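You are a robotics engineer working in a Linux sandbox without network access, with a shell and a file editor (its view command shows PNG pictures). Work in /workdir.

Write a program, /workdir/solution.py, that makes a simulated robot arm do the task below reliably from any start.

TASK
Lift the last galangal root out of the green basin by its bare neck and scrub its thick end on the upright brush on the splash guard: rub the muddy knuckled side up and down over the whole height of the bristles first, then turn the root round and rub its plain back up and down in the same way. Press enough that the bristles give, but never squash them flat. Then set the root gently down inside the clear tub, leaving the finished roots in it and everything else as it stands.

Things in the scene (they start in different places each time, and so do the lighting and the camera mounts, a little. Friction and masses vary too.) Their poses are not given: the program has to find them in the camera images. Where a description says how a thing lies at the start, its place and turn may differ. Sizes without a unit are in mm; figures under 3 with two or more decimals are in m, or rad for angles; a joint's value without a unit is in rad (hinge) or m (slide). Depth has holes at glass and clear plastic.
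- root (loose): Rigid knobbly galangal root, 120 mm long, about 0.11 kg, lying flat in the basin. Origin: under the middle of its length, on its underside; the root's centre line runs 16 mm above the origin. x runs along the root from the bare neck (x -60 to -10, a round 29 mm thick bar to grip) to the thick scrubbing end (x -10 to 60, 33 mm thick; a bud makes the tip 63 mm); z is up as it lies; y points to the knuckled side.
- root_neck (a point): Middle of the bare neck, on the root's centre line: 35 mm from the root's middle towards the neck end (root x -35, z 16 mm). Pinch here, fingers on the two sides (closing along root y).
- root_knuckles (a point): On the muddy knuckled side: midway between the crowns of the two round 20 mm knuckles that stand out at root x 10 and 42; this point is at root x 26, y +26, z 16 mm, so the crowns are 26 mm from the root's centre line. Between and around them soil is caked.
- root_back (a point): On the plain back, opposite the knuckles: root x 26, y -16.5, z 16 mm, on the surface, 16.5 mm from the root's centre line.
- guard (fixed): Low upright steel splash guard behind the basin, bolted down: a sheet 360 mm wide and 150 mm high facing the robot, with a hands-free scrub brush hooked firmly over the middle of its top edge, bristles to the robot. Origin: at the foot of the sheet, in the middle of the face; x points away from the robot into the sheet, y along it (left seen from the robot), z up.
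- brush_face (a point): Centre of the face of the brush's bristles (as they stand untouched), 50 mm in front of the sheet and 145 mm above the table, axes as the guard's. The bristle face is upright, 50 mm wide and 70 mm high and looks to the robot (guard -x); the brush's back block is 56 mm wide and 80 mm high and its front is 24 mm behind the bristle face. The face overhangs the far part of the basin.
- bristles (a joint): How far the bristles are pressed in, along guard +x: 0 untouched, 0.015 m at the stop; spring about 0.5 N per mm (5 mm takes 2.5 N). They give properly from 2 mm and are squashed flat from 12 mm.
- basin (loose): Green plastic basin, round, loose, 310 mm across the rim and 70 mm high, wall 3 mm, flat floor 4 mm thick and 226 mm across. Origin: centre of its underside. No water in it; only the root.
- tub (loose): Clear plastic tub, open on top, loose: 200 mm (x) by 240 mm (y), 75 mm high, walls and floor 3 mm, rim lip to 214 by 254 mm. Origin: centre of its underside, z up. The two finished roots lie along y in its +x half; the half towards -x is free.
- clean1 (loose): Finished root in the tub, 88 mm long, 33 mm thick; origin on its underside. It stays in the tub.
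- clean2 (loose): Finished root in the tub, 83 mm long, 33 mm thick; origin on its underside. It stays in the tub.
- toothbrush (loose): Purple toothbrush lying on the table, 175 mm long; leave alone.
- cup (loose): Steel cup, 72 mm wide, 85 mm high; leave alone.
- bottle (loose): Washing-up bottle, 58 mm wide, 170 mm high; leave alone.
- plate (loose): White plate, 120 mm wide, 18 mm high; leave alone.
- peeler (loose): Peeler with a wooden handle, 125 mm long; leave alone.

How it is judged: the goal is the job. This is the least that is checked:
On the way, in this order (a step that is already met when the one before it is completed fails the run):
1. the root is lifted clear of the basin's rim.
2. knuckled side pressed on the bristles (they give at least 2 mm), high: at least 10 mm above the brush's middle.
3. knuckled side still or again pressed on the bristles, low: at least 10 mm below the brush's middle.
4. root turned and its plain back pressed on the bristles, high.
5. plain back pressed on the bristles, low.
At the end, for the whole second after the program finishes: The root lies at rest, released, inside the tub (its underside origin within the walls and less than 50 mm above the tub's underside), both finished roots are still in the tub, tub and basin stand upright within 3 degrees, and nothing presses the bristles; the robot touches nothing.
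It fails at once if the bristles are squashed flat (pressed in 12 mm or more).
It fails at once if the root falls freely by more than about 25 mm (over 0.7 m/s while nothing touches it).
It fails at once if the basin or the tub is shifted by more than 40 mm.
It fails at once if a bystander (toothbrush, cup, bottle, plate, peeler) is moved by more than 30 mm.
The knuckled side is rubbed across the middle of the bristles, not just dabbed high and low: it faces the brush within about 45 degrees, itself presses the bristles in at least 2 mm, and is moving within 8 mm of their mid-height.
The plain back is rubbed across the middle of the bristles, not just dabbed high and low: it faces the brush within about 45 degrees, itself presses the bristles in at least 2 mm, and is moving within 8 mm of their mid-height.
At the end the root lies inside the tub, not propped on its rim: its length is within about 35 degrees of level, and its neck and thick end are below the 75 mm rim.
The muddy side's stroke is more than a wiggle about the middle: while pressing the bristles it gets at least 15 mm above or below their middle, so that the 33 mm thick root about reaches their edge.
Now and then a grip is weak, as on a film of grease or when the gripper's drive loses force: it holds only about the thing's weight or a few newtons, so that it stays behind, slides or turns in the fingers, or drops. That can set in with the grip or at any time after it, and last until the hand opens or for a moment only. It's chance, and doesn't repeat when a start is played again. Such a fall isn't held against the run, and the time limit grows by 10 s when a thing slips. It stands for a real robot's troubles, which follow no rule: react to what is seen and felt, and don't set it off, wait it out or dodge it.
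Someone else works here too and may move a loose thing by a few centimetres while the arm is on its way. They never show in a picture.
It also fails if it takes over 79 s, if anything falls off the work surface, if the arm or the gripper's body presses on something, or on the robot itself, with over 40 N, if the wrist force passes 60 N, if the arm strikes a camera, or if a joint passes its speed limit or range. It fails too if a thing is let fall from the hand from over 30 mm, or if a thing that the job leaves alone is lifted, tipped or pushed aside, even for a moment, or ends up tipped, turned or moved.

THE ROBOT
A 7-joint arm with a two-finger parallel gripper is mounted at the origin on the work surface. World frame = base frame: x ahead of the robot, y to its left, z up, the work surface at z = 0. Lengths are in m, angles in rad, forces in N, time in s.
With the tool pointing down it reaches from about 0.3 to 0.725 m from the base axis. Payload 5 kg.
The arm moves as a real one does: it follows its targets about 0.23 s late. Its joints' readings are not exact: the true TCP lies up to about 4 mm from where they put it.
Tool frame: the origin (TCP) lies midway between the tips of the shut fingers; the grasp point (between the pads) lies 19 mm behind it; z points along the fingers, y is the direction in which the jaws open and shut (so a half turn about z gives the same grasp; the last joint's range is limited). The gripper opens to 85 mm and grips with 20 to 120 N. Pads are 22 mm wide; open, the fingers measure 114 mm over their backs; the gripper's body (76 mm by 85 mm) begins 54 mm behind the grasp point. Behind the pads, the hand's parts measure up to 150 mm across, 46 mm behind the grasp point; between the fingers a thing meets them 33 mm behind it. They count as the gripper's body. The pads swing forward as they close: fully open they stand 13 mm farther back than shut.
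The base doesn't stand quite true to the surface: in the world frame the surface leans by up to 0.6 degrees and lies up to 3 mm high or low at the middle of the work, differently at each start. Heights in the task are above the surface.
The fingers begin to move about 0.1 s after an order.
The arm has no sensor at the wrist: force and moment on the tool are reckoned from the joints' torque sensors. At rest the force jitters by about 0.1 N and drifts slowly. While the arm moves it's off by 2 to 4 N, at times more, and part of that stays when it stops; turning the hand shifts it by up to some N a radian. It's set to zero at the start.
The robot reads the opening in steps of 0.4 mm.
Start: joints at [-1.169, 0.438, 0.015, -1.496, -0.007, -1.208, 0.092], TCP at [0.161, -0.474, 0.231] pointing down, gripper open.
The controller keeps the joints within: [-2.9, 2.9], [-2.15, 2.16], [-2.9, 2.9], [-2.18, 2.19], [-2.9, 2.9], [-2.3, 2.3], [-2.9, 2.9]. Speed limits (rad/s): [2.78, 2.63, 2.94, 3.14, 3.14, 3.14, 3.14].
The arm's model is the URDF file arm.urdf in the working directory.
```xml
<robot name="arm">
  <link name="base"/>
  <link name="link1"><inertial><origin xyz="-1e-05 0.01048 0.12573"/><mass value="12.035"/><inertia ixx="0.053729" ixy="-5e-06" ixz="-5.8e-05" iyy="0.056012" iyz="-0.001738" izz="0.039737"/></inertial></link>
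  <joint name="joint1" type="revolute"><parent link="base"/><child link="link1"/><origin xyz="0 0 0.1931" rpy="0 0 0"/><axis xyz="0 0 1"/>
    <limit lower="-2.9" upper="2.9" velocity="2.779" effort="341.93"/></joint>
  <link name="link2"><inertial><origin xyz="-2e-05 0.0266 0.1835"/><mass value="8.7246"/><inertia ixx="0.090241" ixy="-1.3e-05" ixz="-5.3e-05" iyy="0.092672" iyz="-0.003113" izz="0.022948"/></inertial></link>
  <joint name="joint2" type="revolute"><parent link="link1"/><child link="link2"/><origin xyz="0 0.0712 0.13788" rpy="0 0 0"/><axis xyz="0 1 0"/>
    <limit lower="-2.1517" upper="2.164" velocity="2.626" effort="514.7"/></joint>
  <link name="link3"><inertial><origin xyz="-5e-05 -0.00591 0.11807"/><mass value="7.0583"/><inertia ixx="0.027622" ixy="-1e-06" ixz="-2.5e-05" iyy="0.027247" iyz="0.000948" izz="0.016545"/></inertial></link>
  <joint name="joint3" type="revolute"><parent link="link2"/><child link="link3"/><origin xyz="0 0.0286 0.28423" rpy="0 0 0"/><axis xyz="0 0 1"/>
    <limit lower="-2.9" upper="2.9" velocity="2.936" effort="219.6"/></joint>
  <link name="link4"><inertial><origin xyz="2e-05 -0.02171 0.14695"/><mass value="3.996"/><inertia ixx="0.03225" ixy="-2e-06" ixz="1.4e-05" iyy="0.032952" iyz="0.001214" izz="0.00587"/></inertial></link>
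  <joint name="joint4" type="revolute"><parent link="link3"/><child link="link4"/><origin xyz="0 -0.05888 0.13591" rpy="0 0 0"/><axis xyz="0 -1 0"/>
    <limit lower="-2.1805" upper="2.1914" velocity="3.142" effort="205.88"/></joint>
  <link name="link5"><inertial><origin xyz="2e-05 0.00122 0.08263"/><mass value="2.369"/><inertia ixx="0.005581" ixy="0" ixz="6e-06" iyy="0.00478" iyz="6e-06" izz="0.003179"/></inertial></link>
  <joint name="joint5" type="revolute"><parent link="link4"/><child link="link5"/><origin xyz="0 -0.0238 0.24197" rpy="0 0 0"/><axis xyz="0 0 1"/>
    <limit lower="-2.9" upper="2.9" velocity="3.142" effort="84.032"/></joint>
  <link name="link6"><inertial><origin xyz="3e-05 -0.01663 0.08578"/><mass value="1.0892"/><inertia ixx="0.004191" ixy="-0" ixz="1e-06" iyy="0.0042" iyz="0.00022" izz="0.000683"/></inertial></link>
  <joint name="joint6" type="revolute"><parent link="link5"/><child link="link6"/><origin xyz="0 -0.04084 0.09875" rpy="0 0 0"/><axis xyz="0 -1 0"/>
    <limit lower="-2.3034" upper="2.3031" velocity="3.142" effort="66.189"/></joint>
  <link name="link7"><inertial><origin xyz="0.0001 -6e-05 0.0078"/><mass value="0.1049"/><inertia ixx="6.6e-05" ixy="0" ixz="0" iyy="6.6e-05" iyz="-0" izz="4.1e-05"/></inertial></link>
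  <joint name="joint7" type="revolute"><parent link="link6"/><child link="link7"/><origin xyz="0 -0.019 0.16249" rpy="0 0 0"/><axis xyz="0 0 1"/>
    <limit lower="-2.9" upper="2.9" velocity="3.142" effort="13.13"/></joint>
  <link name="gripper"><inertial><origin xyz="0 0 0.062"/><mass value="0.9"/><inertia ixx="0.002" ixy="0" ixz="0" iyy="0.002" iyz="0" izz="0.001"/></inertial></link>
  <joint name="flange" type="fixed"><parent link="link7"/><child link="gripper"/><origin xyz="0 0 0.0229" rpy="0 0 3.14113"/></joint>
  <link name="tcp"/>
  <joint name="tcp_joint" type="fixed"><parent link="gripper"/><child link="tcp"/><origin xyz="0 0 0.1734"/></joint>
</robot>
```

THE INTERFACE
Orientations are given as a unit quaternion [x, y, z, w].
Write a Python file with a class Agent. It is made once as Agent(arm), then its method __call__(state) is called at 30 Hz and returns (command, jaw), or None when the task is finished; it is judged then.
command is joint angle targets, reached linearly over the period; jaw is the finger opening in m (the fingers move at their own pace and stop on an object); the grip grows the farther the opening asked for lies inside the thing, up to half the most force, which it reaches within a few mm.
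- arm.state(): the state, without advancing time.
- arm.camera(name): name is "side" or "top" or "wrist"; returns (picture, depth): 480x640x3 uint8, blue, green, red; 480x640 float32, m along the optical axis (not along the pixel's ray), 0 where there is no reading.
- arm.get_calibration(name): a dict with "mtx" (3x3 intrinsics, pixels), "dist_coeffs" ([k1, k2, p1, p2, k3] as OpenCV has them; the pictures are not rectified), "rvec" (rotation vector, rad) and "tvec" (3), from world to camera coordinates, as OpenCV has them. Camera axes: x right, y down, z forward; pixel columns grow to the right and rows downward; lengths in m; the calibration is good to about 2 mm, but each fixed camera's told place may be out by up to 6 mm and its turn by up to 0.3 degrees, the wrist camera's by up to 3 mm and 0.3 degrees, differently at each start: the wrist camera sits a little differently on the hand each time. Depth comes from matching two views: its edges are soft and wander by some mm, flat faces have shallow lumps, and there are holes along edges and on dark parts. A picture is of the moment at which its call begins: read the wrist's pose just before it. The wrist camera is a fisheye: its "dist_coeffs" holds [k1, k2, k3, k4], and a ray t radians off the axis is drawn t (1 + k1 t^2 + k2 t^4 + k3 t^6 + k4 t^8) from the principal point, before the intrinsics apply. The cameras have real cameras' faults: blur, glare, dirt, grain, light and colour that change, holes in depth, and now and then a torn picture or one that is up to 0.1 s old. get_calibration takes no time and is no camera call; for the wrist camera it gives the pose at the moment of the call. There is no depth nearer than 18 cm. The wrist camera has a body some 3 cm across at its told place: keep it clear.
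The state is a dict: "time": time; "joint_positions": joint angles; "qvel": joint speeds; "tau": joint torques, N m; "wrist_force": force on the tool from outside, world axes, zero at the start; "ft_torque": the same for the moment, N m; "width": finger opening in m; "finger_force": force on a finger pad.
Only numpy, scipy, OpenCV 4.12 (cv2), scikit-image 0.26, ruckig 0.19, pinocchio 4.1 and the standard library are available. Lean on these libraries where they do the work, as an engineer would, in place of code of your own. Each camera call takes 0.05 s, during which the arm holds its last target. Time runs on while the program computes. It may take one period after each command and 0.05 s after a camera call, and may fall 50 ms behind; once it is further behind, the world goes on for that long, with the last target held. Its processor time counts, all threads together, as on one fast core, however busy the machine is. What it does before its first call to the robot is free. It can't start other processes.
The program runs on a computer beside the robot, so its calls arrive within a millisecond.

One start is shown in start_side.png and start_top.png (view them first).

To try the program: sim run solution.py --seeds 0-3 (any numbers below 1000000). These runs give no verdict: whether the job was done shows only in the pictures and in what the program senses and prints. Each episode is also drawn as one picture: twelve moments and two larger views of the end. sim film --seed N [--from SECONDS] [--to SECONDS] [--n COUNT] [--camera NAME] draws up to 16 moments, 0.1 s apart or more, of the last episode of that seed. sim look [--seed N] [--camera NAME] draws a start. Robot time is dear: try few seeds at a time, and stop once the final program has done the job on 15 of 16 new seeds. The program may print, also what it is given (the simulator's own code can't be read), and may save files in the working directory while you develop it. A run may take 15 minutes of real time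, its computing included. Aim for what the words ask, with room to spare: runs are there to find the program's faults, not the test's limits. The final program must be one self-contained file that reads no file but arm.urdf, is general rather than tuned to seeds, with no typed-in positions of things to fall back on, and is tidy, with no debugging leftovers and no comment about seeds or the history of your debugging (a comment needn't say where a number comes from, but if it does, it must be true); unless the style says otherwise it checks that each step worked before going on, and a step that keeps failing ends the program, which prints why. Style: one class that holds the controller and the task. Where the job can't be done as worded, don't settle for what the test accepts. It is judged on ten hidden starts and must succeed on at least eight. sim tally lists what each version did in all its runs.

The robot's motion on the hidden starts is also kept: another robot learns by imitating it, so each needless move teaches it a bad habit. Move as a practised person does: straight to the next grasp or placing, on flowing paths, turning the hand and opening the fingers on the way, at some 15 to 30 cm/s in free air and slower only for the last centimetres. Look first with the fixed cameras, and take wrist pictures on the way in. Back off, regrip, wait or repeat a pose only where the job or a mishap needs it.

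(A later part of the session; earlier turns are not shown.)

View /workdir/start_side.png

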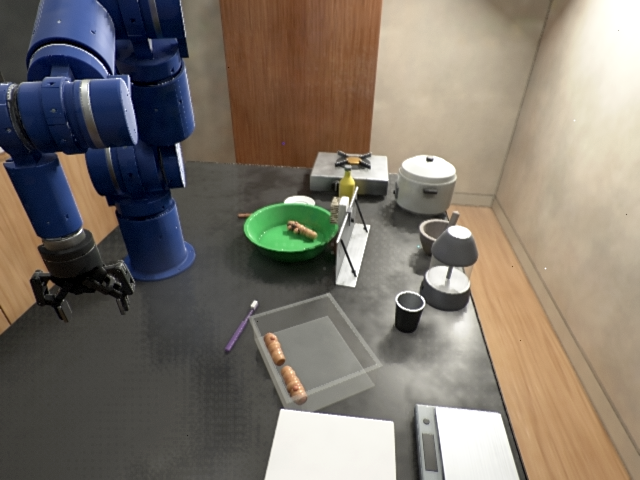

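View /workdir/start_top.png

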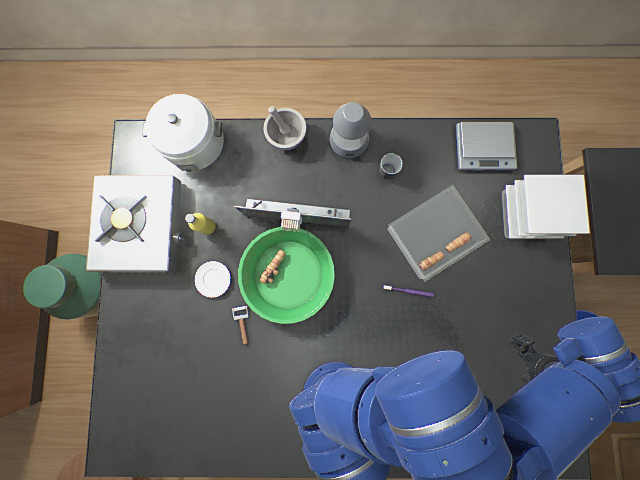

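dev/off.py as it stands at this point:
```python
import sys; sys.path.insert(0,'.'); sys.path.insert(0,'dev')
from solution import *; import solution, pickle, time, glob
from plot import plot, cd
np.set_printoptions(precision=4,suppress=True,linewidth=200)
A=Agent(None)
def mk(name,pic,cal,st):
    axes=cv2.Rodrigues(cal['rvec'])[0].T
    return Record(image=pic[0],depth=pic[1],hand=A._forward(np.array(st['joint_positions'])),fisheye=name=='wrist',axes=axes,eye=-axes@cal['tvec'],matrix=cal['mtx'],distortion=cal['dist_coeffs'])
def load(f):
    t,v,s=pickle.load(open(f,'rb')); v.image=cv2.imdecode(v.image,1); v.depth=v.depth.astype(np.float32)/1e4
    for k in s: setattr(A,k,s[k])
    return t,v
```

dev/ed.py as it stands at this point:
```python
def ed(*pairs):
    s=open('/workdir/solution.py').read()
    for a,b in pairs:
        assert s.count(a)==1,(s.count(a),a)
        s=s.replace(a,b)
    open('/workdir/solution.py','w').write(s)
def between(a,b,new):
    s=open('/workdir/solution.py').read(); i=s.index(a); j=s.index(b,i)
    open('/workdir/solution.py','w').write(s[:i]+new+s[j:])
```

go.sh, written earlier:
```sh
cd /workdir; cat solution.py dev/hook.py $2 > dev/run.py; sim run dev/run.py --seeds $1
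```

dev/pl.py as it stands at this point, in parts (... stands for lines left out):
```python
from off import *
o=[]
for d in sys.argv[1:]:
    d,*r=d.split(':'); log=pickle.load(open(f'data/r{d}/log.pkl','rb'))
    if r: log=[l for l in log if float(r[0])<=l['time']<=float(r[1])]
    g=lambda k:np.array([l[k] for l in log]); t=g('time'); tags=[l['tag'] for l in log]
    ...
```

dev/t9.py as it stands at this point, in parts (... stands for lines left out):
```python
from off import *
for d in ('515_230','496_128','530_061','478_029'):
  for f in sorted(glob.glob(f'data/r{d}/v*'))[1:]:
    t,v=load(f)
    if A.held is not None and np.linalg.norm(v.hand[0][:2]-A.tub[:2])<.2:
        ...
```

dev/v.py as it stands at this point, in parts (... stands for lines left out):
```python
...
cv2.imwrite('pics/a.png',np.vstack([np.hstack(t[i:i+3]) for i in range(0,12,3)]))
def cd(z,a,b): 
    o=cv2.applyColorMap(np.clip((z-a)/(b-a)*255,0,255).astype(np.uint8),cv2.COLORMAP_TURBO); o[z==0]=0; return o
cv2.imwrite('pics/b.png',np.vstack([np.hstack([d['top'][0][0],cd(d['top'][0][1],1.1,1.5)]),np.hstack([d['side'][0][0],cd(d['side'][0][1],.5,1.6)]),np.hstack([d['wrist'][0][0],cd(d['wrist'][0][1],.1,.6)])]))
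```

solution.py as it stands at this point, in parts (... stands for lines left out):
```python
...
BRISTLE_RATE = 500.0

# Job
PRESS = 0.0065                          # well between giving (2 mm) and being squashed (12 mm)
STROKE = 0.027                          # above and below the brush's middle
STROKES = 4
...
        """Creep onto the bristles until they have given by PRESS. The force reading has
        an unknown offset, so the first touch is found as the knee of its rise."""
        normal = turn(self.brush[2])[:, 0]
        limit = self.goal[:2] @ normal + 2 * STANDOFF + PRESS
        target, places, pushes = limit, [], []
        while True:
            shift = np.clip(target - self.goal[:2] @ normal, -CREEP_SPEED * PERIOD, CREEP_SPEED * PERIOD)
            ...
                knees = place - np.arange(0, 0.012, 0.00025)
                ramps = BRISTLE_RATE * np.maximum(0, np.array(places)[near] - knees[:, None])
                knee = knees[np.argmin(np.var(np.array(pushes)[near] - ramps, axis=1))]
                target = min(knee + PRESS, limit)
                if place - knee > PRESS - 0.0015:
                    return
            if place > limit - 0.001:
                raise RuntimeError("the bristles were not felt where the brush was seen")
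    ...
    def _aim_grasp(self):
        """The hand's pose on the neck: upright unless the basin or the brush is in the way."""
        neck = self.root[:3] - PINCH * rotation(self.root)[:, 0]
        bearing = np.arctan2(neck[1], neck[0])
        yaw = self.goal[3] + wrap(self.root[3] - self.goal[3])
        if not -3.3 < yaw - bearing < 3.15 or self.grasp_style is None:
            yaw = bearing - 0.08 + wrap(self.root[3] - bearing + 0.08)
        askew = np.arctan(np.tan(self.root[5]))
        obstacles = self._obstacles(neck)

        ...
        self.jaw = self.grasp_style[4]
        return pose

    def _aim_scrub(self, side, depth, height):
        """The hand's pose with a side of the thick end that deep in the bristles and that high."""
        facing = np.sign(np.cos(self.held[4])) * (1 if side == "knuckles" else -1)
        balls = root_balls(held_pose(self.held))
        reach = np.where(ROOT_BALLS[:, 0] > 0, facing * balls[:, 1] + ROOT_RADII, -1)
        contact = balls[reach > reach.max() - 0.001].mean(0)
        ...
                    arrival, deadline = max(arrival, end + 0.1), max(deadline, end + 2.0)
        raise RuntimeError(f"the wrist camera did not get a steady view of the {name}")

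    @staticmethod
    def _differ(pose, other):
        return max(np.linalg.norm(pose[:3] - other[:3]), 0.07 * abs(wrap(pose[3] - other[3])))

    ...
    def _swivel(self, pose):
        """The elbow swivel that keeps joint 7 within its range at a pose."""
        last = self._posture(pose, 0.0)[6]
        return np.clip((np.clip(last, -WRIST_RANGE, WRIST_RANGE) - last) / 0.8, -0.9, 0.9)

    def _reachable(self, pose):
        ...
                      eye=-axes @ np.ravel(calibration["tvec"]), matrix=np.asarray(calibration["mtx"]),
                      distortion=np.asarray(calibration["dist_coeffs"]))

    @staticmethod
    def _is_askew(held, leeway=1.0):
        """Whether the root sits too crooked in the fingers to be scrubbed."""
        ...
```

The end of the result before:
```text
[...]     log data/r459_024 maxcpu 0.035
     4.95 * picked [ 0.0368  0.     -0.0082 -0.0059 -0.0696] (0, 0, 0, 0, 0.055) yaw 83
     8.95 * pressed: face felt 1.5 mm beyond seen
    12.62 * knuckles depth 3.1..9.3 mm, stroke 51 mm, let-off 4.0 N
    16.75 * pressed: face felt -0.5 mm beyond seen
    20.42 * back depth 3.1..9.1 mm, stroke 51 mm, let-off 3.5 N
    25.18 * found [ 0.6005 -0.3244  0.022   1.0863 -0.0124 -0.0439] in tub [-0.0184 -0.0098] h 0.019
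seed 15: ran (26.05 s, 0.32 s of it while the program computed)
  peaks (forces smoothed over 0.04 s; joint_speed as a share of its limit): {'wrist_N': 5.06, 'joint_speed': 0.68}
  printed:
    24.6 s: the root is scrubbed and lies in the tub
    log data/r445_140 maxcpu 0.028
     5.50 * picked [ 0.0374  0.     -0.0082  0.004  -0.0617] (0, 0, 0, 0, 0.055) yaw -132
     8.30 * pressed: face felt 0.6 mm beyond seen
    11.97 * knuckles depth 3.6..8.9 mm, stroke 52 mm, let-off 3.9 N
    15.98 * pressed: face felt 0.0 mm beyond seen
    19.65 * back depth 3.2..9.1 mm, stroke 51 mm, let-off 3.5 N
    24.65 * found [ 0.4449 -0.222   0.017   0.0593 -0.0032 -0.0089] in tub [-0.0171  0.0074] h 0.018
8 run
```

```bash
cd /workdir; cat > dev/t13.py <<'E'
from off import *
o=[]
for d in sorted(glob.glob('data/r*'),key=lambda d:__import__('os').path.getmtime(d+'/ev.txt'))[-12:]:
    log=pickle.load(open(d+'/log.pkl','rb')); load(sorted(glob.glob(d+'/v*'))[-1]); n,l=turn(A.brush[2]).T
    idx=np.array([i for i,x in enumerate(log) if x['tag']=='press']); 
    for seg in np.split(idx,np.nonzero(np.diff(idx)>1)[0]+1)[:2]:
        L=log[seg[0]+8:seg[-1]+6]; x=(np.array([k['p'][:2]@n for k in L])-log[seg[-1]+2]['pose'][:2]@n+PRESS)*1e3
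        M=np.array([k['ft_torque'][:2]@l for k in L])/.185; F=-np.array([k['wrist_force'][:2]@n for k in L]); Z=np.array([k['ft_torque'][2] for k in L])/.067; Z*=np.sign(Z[-1]-Z[0])
        b=(x>-6)&(x<-1); xs=np.linspace(-11,7,100)
        o.append(plot(xs,[np.interp(xs,x,y-y[b].mean()) for y in (F,M,Z)]+[np.maximum(0,xs*.5)],d[5:],W=390,H=230,lim=(-2,6)))
cv2.imwrite('pics/a.png',np.vstack([np.hstack(o[i:i+4]) for i in range(0,24,4)]))
E
python dev/t13.py; cat data/r469_215/ev.txt | head -30
```

View /workdir/pics/a.png

```text
 0.08 scene True [0.4687 0.215 ] [0.4897 0.239  0.0244 5.7596 0.     0.    ] [ 0.6125  0.1955 -0.0578] [ 0.4662 -0.2039  5.9515]
 2.95 root z=0.238 [ 0.486   0.2282  0.0216 -0.6086 -0.0027 -0.0563] None [0.4654 0.2066] rise -0.0026
 3.23 root z=0.236 [ 0.4862  0.2274  0.0219 -0.6052 -0.0074 -0.0476] None [0.4649 0.2067] rise -0.0023
 3.52 root z=0.214 [ 0.4853  0.228   0.0222 -0.6    -0.0038 -0.0457] None [0.4648 0.2066] rise 0.0004
 3.80 root z=0.165 [ 0.4855  0.228   0.0224 -0.6025 -0.003  -0.0253] None [0.4645 0.2071] rise 0.0001
 4.97 feel 8.0 False z 0.0287
 5.35 held z=0.030 None
 5.73 held z=0.033 None
 5.77 * picked [ 0.0365  0.     -0.0082 -0.0029 -0.0465] (0, 0, 0, 0, 0.055) yaw -34
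 6.98 root z=0.136 [ 0.4799  0.2212  0.0224 -0.5857 -0.0047 -0.0469] None [0.4646 0.2071] rise 0.0001
 6.98 * found [ 0.4799  0.2212  0.0224 -0.5857 -0.0047 -0.0469] in tub [-0.1246  0.4156] h 0.020
 7.27 root z=0.139 [ 0.4796  0.2214  0.0225 -0.5853 -0.0059 -0.0339] None [0.4646 0.2072] rise 0.0001
 7.55 root z=0.131 [ 0.4804  0.2211  0.0224 -0.5906 -0.0015 -0.033 ] None [0.4645 0.2071] rise 0.0001
 8.95 feel 8.0 False z 0.0294
 9.33 held z=0.031 None
 9.75 held z=0.036 None
 9.78 * picked [ 0.0363  0.     -0.0082 -0.0006 -0.0336] (0, 0, 0, 0, 0.055) yaw -34
10.17 held z=0.117 [0. 0. 0. 0. 0.]
10.58 held z=0.180 [0. 0. 0. 0. 0.]
10.97 held z=0.183 [0. 0. 0. 0. 0.]
10.97 brush shift [-3.6  3. ] -0.9 deg
12.73 * pressed: face felt 1.3 mm beyond seen
12.82 held z=0.183 None
13.23 held z=0.174 None
13.65 held z=0.137 None
14.07 held z=0.135 None
14.48 held z=0.177 None
14.90 held z=0.173 None
15.32 held z=0.133 None
15.73 held z=0.142 None
```

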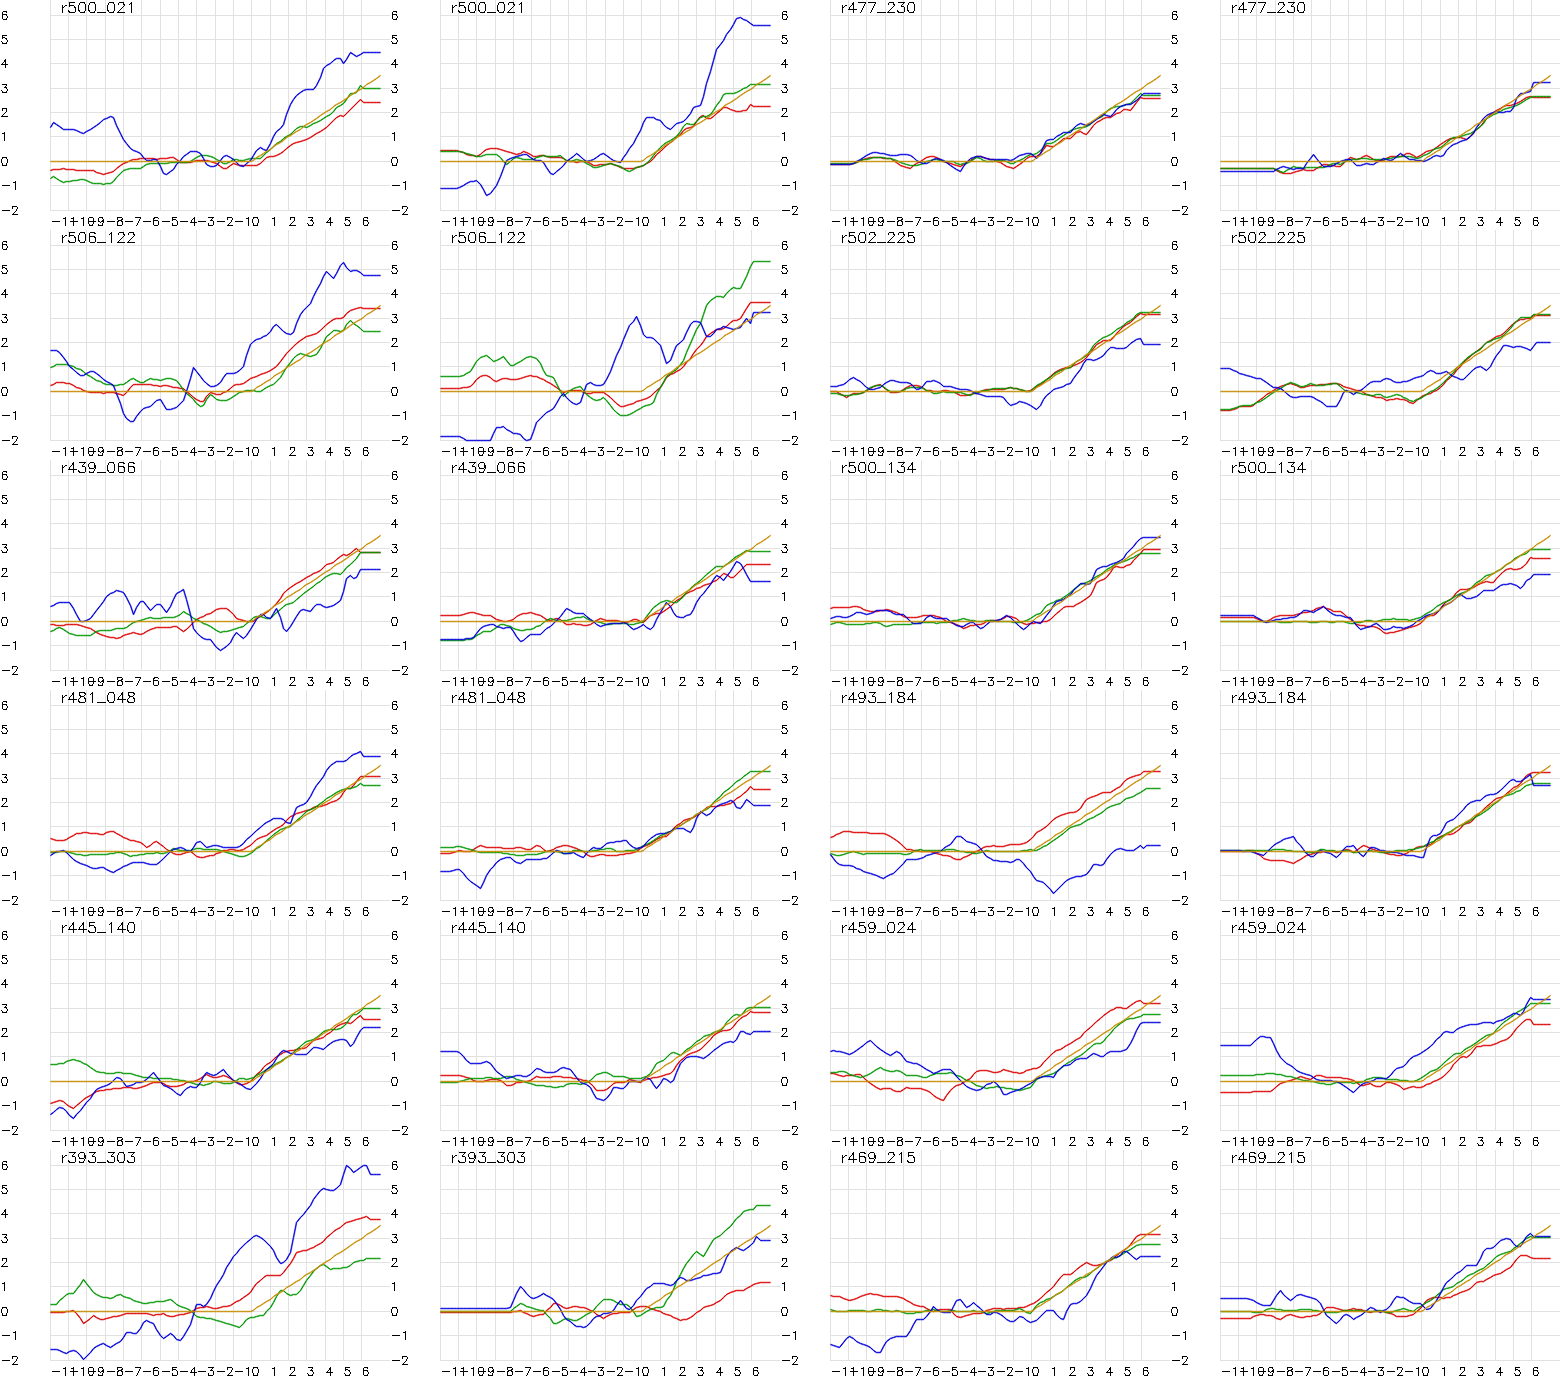

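```bash
cd /workdir; cat > dev/t14.py <<'E'
from off import *
rows=[]
for d in sys.argv[1:]:
    log=pickle.load(open(f'data/r{d}/log.pkl','rb')); fs=sorted(glob.glob(f'data/r{d}/v*')); ts=np.array([float(f[-10:-4]) for f in fs])
    idx=np.array([i for i,x in enumerate(log) if x['tag']=='press']); r=[]
    for seg in np.split(idx,np.nonzero(np.diff(idx)>1)[0]+1)[:2]:
        k=np.searchsorted(ts,log[seg[-1]]['time']); c=[load(fs[j])[1].hand[0][2] for j in range(k,k+8)]; z0=max(c)
        mid=k+int(np.argmin(abs(np.array(c)-(z0-.03))))
        load(fs[mid]); b=A.brush.copy(); tb=A._table_height(b[:2])
        for j in (k-1,mid):
            t,v=load(fs[j]); p=plan_view(v,np.r_[b[:2]+turn(b[2])[:,0]*.015,tb+.18],.032,.0002,rotation([0,0,0,b[2],0,0])); im=cv2.normalize(p.image,None,0,255,cv2.NORM_MINMAX)
            for mm in range(0,31,5): x=int(160+(mm-15)*5); cv2.line(im,(x,150),(x,170),(0,0,255)); cv2.putText(im,str(mm),(x-6,146),0,.35,(0,0,255))
            r.append(im)
    rows.append(np.hstack(r))
cv2.imwrite('pics/a.png',np.vstack(rows))
E
python dev/t14.py 393_303 506_122 445_140 481_048
```

View /workdir/pics/a.png

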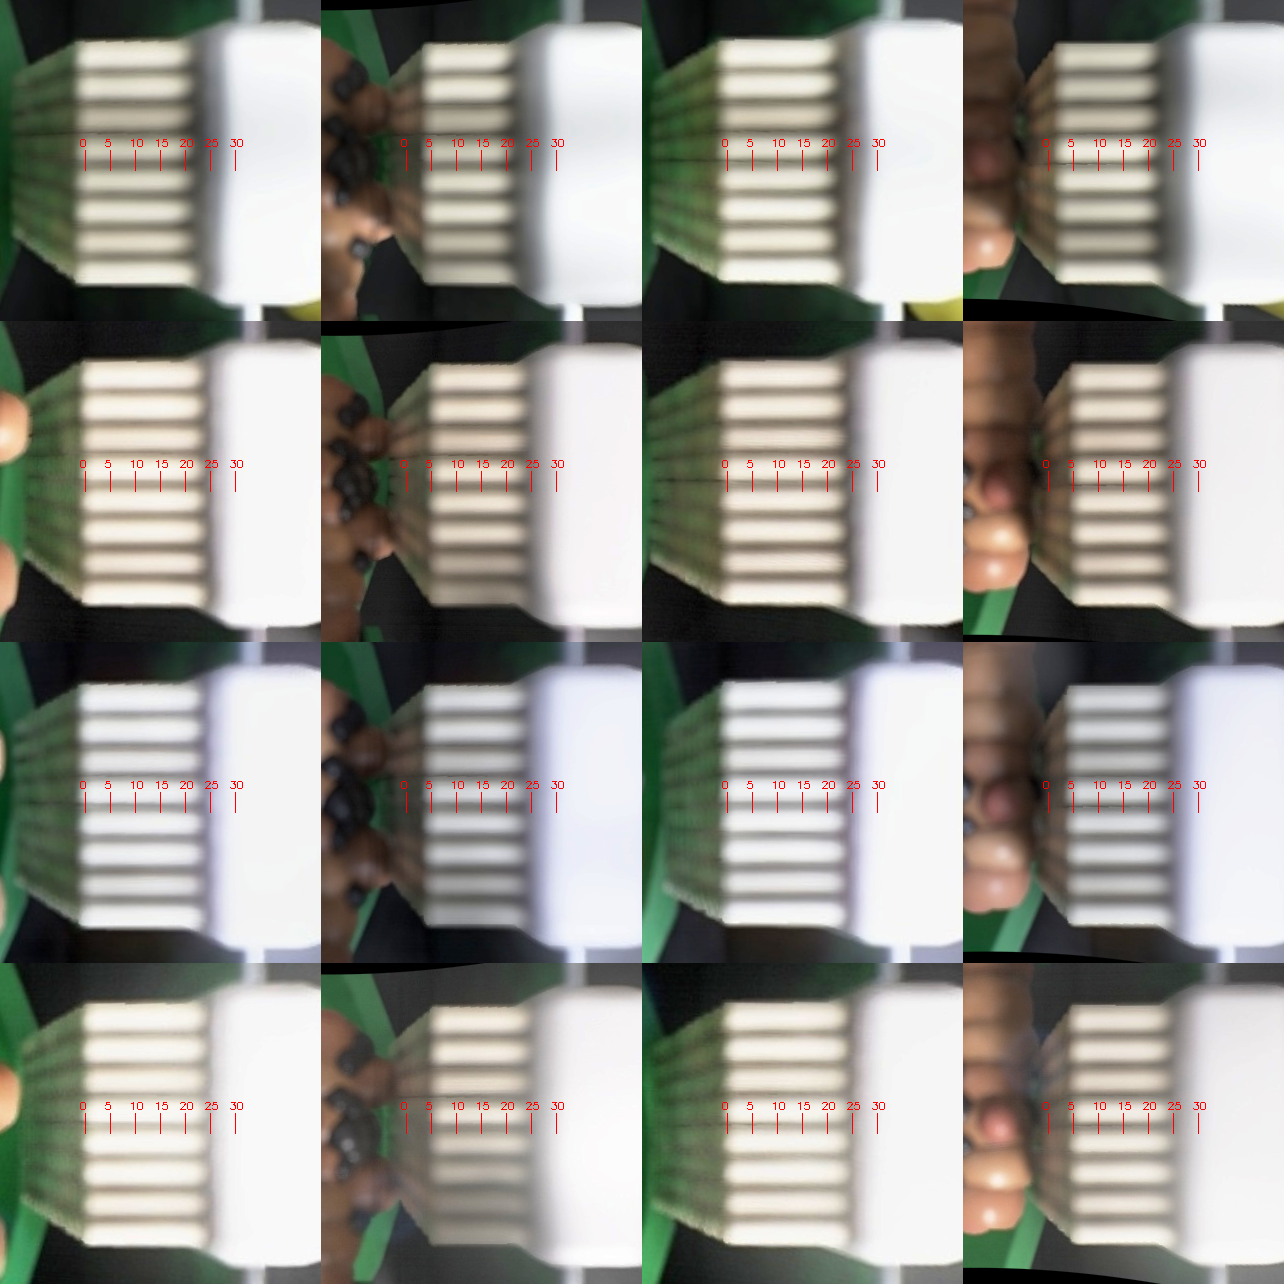

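```bash
cd /workdir; cat > dev/e6.py <<'E'
from ed import *
ed(("PRESS = 0.0065                          # well between giving (2 mm) and being squashed (12 mm)","PRESS = 0.007                           # midway between giving (2 mm) and being squashed (12 mm)"),
("""        an unknown offset, so the first touch is found as the knee of its rise.\"\"\"""","""        an unknown offset, so the first touch is found as the knee of its rise; where that
        about agrees with the face as seen, the two are averaged.\"\"\""""),
("""        limit = self.goal[:2] @ normal + 2 * STANDOFF + PRESS
""","""        seen = self.goal[:2] @ normal + STANDOFF
        limit = seen + STANDOFF + PRESS
"""),
("""                target = min(knee + PRESS, limit)
                if place - knee > PRESS - 0.0015:
""","""                face = knee + np.clip(seen - knee, -0.003, 0.003) / 2
                target = min(face + PRESS, limit)
                if place - face > PRESS - 0.0015:
"""),
("""        bearing = np.arctan2(neck[1], neck[0])
        yaw = self.goal[3] + wrap(self.root[3] - self.goal[3])
        if not -3.3 < yaw - bearing < 3.15 or self.grasp_style is None:
            yaw = bearing - 0.08 + wrap(self.root[3] - bearing + 0.08)
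""","""        yaw = self.goal[3] + wrap(self.root[3] - self.goal[3])
        if self.grasp_style is None or not self._reachable(np.r_[neck, yaw, 0, 0]):
            yaw = self._least_turn(neck)
"""),
("""    def _aim_scrub(""",'''    def _least_turn(self, neck):
        """Of the yaws that match the root's, the one with the least turning before and after the grasp."""
        onward = self.brush[2] - np.pi / 2 * np.sign(np.cos(self.root[5])) * (len(self.sides_left) - 1.5) * 2
        bearing = np.arctan2(neck[1], neck[0])
        nearest = bearing + wrap(self.root[3] - bearing)
        yaws = [yaw for yaw in (nearest - 2 * np.pi, nearest + 2 * np.pi) if abs(yaw - bearing) < 3.55
                and all(self._reachable(np.r_[neck + lift * UP, yaw, 0, 0]) for lift in (0, 0.2))]
        return min([nearest] + yaws, key=lambda yaw: abs(yaw - self.goal[3]) + abs(yaw - onward))

    def _facing(self, side, roll):
        """+1 if that side of a root rolled so far lies towards the hand's +y, else -1."""
        return np.sign(np.cos(roll)) * (1 if side == "knuckles" else -1)

    def _aim_scrub('''),
("onward = self.brush[2] - np.pi / 2 * np.sign(np.cos(self.root[5])) * (len(self.sides_left) - 1.5) * 2",
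 "onward = self.goal[3]\n        if self.sides_left:\n            onward = self.brush[2] - self._facing(self.sides_left[0], self.root[5]) * np.pi / 2"),
("""facing = np.sign(np.cos(self.held[4])) * (1 if side == "knuckles" else -1)
        balls""","""facing = self._facing(side, self.held[4])
        balls"""),
("    def _facing(self, side","    @staticmethod\n    def _facing(side"),
("/ 0.8, -0.9, 0.9)","/ 0.8, -1.0, 1.0)"),
)
E
cd dev; python e6.py; cd ..; cat > dev/t15.py <<'E'
from off import *
for xy in ((.36,.3),(.4,0),(.5,.1),(.58,.25),(.36,.05)):
  b=np.arctan2(xy[1],xy[0])
  for u in (-3.14,3.14,3.35,3.55):
    print(xy,u,*[(A._reachable(p),A._posture(p,A._swivel(p)).round(2)) for p in (np.r_[xy,z,b-u,0,0] for z in (.03,.23))])
E
python dev/t15.py
cat > dev/f1.py <<'E'

Hook=Agent
class Agent(Hook):
    """plan: basin-y key -> (generator path, delay, jaw, duration)"""
    PLAN={}
    def inject(s,r):
        k=min(s.PLAN,key=lambda k:abs(k[0]-s.key[0])+abs(k[1]-s.key[1])) if hasattr(s,'key') else None
        if k is None: return r
        path,delay,jaw,dur=s.PLAN[k]; t=s.t0.get(path)
        if t is None or getattr(s,'over',False) or s.now<t+delay: return r
        if not hasattr(s,'began'): s.began=s.now; s.say('* INJECT',path,delay,jaw,dur)
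        if s.now>s.began+dur or r[1]>.04: s.over=True; return r
        return r[0],jaw
E
cp dev/f1.py dev/fa.py; cat >> dev/fa.py <<'E'
Agent.PLAN={(.515,.230):('_scrub/_press',2.3,.04,.3),(.496,.128):('_scrub/_press',6.0,.0291,.25),(.530,.061):('_scrub/_press',2.0,.0289,99),(.478,.029):('_put_in_tub/_home_in',.7,.04,.3)}
E
sh dev/go.sh 0-3 dev/fa.py
```

```text
(0.36, 0.3) -3.14 (np.True_, array([ 0.51,  0.63,  0.37, -1.99, -0.4 , -0.59, -2.69])) (np.False_, array([ 0.5 ,  0.31,  0.37, -1.75, -0.12, -1.11, -2.92]))
(0.36, 0.3) 3.14 (np.True_, array([ 1.13,  0.97, -0.6 , -1.6 ,  0.71, -0.8 ,  2.67])) (np.False_, array([ 1.15,  0.62, -0.6 , -1.45,  0.37, -1.18,  2.94]))
(0.36, 0.3) 3.35 (np.True_, array([ 1.22,  1.14, -0.86, -1.53,  1.  , -0.96,  2.69])) (np.False_, array([ 1.25,  0.77, -0.86, -1.39,  0.59, -1.25,  2.99]))
(0.36, 0.3) 3.55 (np.True_, array([ 1.25,  1.23, -1.  , -1.5 ,  1.14, -1.06,  2.82])) (np.False_, array([ 1.27,  0.86, -1.  , -1.36,  0.72, -1.31,  3.11]))
(0.4, 0) -3.14 (np.False_, array([-0.18,  0.54,  0.35, -2.21, -0.42, -0.45, -2.63])) (np.False_, array([-0.19,  0.16,  0.35, -1.94, -0.07, -1.04, -2.95]))
(0.4, 0) 3.14 (np.True_, array([ 0.49,  0.9 , -0.62, -1.8 ,  0.78, -0.7 ,  2.56])) (np.False_, array([ 0.55,  0.48, -0.62, -1.67,  0.31, -1.09,  2.98]))
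(0.4, 0) 3.35 (np.True_, array([ 0.59,  1.08, -0.88, -1.74,  1.08, -0.89,  2.56])) (np.False_, array([ 0.67,  0.63, -0.88, -1.61,  0.52, -1.16,  3.01]))
(0.4, 0) 3.55 (np.True_, array([ 0.62,  1.17, -1.  , -1.72,  1.19, -0.99,  2.69])) (np.False_, array([ 0.7 ,  0.72, -1.  , -1.58,  0.64, -1.2 ,  3.12]))
(0.5, 0.1) -3.14 (np.True_, array([ 0.01,  0.69,  0.38, -1.85, -0.39, -0.68, -2.72])) (np.False_, array([ 0.01,  0.4 ,  0.38, -1.62, -0.16, -1.16, -2.91]))
(0.5, 0.1) 3.14 (np.True_, array([ 0.6 ,  1.02, -0.59, -1.46,  0.67, -0.87,  2.73])) (np.False_, array([ 0.6 ,  0.71, -0.59, -1.31,  0.39, -1.24,  2.94]))
(0.5, 0.1) 3.35 (np.True_, array([ 0.68,  1.18, -0.86, -1.39,  0.96, -1.01,  2.77])) (np.False_, array([ 0.68,  0.85, -0.86, -1.25,  0.62, -1.31,  3.  ]))
(0.5, 0.1) 3.55 (np.False_, array([ 0.71,  1.27, -1.  , -1.37,  1.12, -1.11,  2.89])) (np.False_, array([ 0.71,  0.93, -1.  , -1.22,  0.76, -1.37,  3.12]))
(0.58, 0.25) -3.14 (np.True_, array([ 0.25,  0.9 ,  0.4 , -1.36, -0.39, -0.96, -2.81])) (np.False_, array([ 0.27,  0.69,  0.4 , -1.12, -0.26, -1.38, -2.91]))
(0.58, 0.25) 3.14 (np.False_, array([ 0.69,  1.2 , -0.57, -0.99,  0.6 , -1.1 ,  2.89])) (np.False_, array([ 0.66,  0.97, -0.57, -0.79,  0.47, -1.47,  2.99]))
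(0.58, 0.25) 3.35 (np.False_, array([ 0.73,  1.32, -0.84, -0.92,  0.88, -1.19,  2.99])) (np.False_, array([ 0.69,  1.08, -0.84, -0.73,  0.71, -1.53,  3.11]))
(0.58, 0.25) 3.55 (np.False_, array([ 0.75,  1.39, -1.  , -0.9 ,  1.05, -1.26,  3.13])) (np.False_, array([ 0.7 ,  1.14, -1.  , -0.71,  0.87, -1.57,  3.26]))
(0.36, 0.05) -3.14 (np.False_, array([-0.03,  0.5 ,  0.34, -2.33, -0.45, -0.38, -2.58])) (np.False_, array([-0.05,  0.09,  0.34, -2.04, -0.03, -1.02, -2.97]))
(0.36, 0.05) 3.14 (np.True_, array([ 0.66,  0.87, -0.64, -1.91,  0.84, -0.65,  2.49])) (np.False_, array([ 0.75,  0.39, -0.64, -1.78,  0.27, -1.06,  3.02]))
(0.36, 0.05) 3.35 (np.True_, array([ 0.76,  1.06, -0.9 , -1.85,  1.13, -0.86,  2.48])) (np.False_, array([ 0.88,  0.56, -0.9 , -1.71,  0.48, -1.11,  3.05]))
(0.36, 0.05) 3.55 (np.True_, array([ 0.79,  1.15, -1.  , -1.83,  1.23, -0.95,  2.61])) (np.False_, array([ 0.91,  0.63, -1.  , -1.69,  0.58, -1.14,  3.16]))
seed 0: ran (28.87 s, 0.3 s of it while the program computed)
  peaks (forces smoothed over 0.04 s; joint_speed as a share of its limit): {'wrist_N': 6.58, 'joint_speed': 0.68}
  printed:
    27.5 s: the root is scrubbed and lies in the tub
    log data/r515_230 maxcpu 0.028
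     5.76 * picked [ 0.0374  0.     -0.0082 -0.0069 -0.0077] (0, 0, 0, 0, 0.055) yaw 201
    11.01 * pressed: face felt 0.8 mm beyond seen
    14.68 * knuckles depth 4.8..8.4 mm, stroke 51 mm, let-off 4.5 N
    18.91 * pressed: face felt 0.2 mm beyond seen
    22.57 * back depth 4.2..9.0 mm, stroke 51 mm, let-off 4.9 N
    27.48 * found [ 0.4198 -0.1867  0.0221  0.1319 -0.0048 -0.0156] in tub [-0.0172  0.0075] h 0.018
seed 1: ran (27.56 s, 0.33 s of it while the program computed)
  peaks (forces smoothed over 0.04 s; joint_speed as a share of its limit): {'wrist_N': 5.92, 'joint_speed': 0.66}
  printed:
    26.1 s: the root is scrubbed and lies in the tub
    log data/r496_128 maxcpu 0.025
     5.28 * picked [ 0.037   0.     -0.0082 -0.0146 -0.0462] (0, 0, 0, 0, 0.055) yaw 131
     9.82 * pressed: face felt 0.6 mm beyond seen
    13.48 * knuckles depth 4.0..9.2 mm, stroke 52 mm, let-off 3.7 N
    17.65 * pressed: face felt 0.0 mm beyond seen
    21.32 * back depth 3.8..9.3 mm, stroke 51 mm, let-off 4.5 N
    26.15 * found [ 0.5658 -0.2531  0.0191  0.6013  0.0006 -0.0074] in tub [-0.0183 -0.0094] h 0.018
seed 2: ran (26.47 s, 0.3 s of it while the program computed)
  peaks (forces smoothed over 0.04 s; joint_speed as a share of its limit): {'wrist_N': 7.56, 'joint_speed': 0.67}
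  printed:
    25.1 s: the root is scrubbed and lies in the tub
    log data/r530_061 maxcpu 0.027
     5.28 * picked [ 0.0366  0.     -0.0083 -0.0011 -0.0456] (0, 0, 0, 0, 0.055) yaw -64
     8.22 * pressed: face felt 0.5 mm beyond seen
    11.88 * knuckles depth 4.2..9.1 mm, stroke 51 mm, let-off 3.8 N
    16.08 * pressed: face felt -0.3 mm beyond seen
    19.75 * back depth 4.0..9.3 mm, stroke 51 mm, let-off 4.2 N
    25.07 * found [ 0.4428 -0.3407  0.0154  0.6248 -0.0105  0.0032] in tub [-0.0174  0.0078] h 0.018
seed 3: ran (77.46 s, 0.38 s of it while the program computed)
  peaks (forces smoothed over 0.04 s; joint_speed as a share of its limit): {'wrist_N': 9.19, 'joint_speed': 0.66}
  printed:
    21.3 s: the root slipped out of the fingers
    31.8 s: the root is nowhere to be seen
    42.8 s: the root is nowhere to be seen
    54.1 s: the root is nowhere to be seen
    65.0 s: the root is nowhere to be seen
    76.0 s: the root is nowhere to be seen
    stopped: 6 attempts went wrong, for the reasons above
    log data/r478_029 maxcpu 0.058
     4.92 * picked [ 0.0366  0.     -0.0082 -0.013  -0.0419] (0, 0, 0, 0, 0.055) yaw 26
     8.46 * pressed: face felt 0.0 mm beyond seen
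    12.12 * knuckles depth 3.8..9.6 mm, stroke 51 mm, let-off 4.1 N
    16.29 * pressed: face felt -0.1 mm beyond seen
    19.96 * back depth 3.7..9.5 mm, stroke 51 mm, let-off 4.9 N
    20.66 * INJECT _put_in_tub/_home_in 0.7 0.04 0.3
seed 0 drawn, picture: /workdir/pics/film_34_0.png
seed 1 drawn, picture: /workdir/pics/film_34_1.png
seed 2 drawn, picture: /workdir/pics/film_34_2.png
seed 3 drawn, picture: /workdir/pics/film_34_3.png
4 run
```

View /workdir/pics/film_34_3.png

```bash
cd /workdir; grep -A22 INJECT data/r478_029/ev.txt; cat > dev/pv.py <<'E'
from off import *
d=sys.argv[1]; fs=sorted(glob.glob(f'data/r{d}/v*')); ts=np.array([float(f[-10:-4]) for f in fs]); o=[]
for t in sys.argv[2:]:
    t,v=load(fs[np.argmin(abs(ts-float(t)))]); im=np.hstack([v.image,cd(v.depth,.15,.45)]); cv2.putText(im,'%.2f'%t,(5,25),0,1,(0,255,255),2); o.append(cv2.resize(im,None,fx=.6,fy=.6))
if len(o)%2: o.append(o[0]*0)
cv2.imwrite('pics/b.png',np.vstack([np.hstack(o[i:i+2]) for i in range(0,len(o),2)]))
E
python dev/pv.py 478_029 22.3 24 26 28
```

View /workdir/pics/b.png

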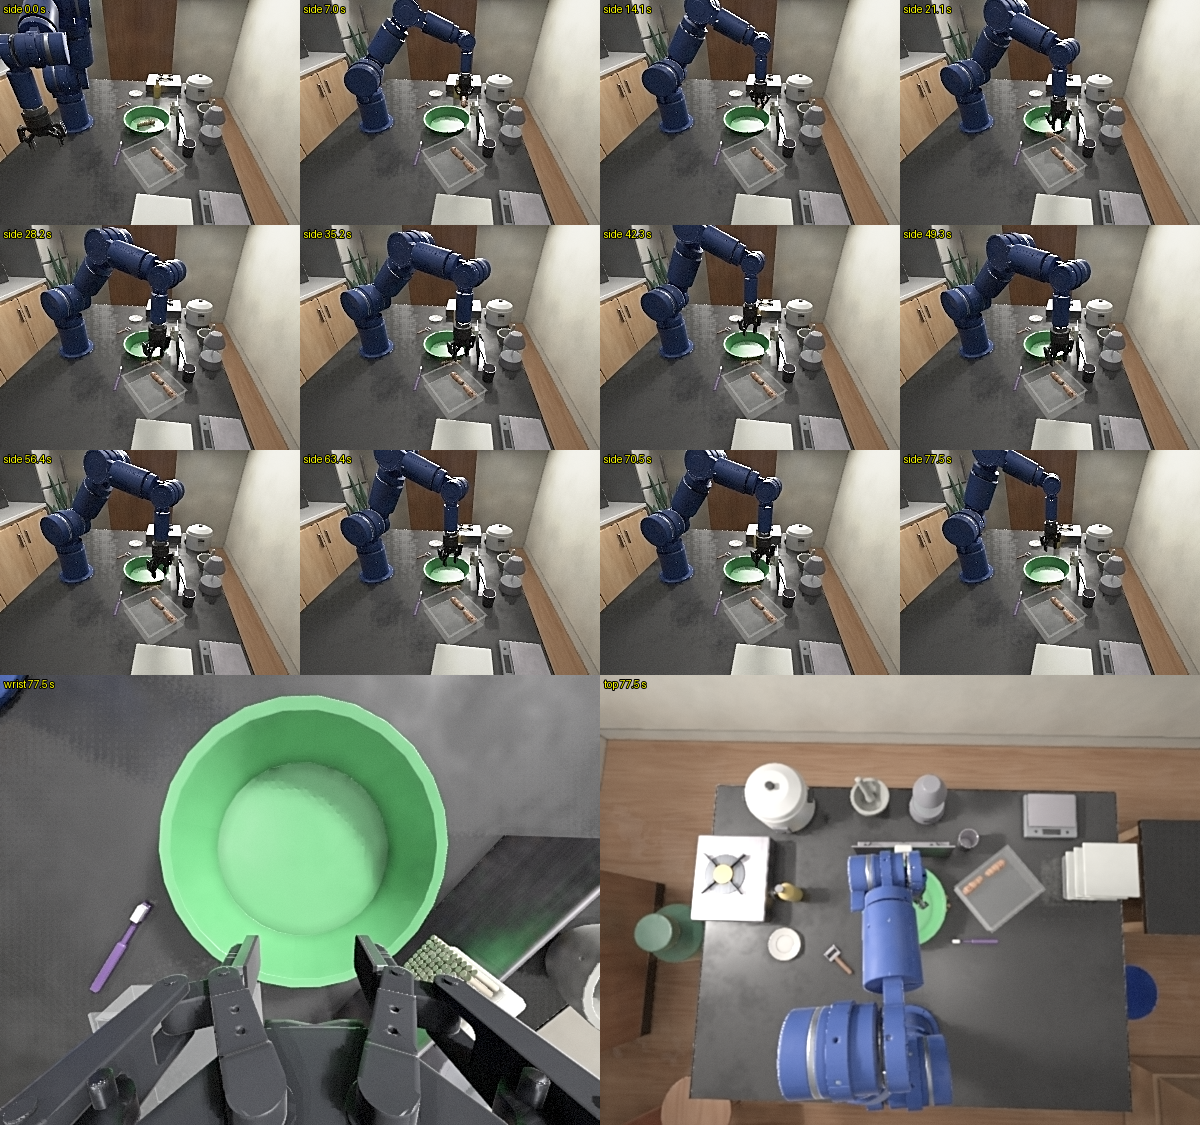

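```text
20.66 * INJECT _put_in_tub/_home_in 0.7 0.04 0.3
20.88 held z=0.190 [0.0015 0.     0.     0.1287 0.    ]
21.16 held z=0.192 None
21.16 tub z=0.192 [ 0.5475 -0.3128 -0.0004  0.6729] lane -0.018
21.98 root z=0.189 None None [0.4764 0.0299] rise -0.0008
22.19 root z=0.188 None None [0.4764 0.0299] rise -0.0007
22.41 root z=0.188 None None [0.4764 0.0299] rise -0.0007
23.39 root z=0.223 None [ 0.5574 -0.1016] [0.4764 0.0299] rise -0.0007
23.57 root z=0.224 None [ 0.5558 -0.1022] [0.4764 0.0299] rise -0.0007
23.76 root z=0.224 None [ 0.5559 -0.1026] [0.4764 0.0299] rise -0.0007
25.14 root z=0.225 None None [0.4764 0.0332] rise -0.0003
25.32 root z=0.225 None None [0.4764 0.0333] rise -0.0003
25.51 root z=0.225 None None [0.4764 0.0334] rise -0.0003
27.06 root z=0.226 None None [0.4764 0.0299] rise -0.0008
27.24 root z=0.226 None None [0.4764 0.0299] rise -0.0008
27.46 root z=0.226 None None [0.4764 0.0299] rise -0.0008
28.91 root z=0.224 None [ 0.4875 -0.1281] [0.4767 0.0328] rise -0.0004
29.12 root z=0.224 None [ 0.4851 -0.1289] [0.4769 0.0329] rise -0.0004
29.31 root z=0.225 None [ 0.4887 -0.1283] [0.4769 0.0329] rise -0.0004
30.09 root z=0.227 None None [0.4766 0.0325] rise -0.0003
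30.27 root z=0.226 None None [0.4765 0.0327] rise -0.0003
30.46 root z=0.225 None None [0.4766 0.0325] rise -0.0003
32.21 root z=0.225 None None [0.4753 0.0323] rise 0.0001
```

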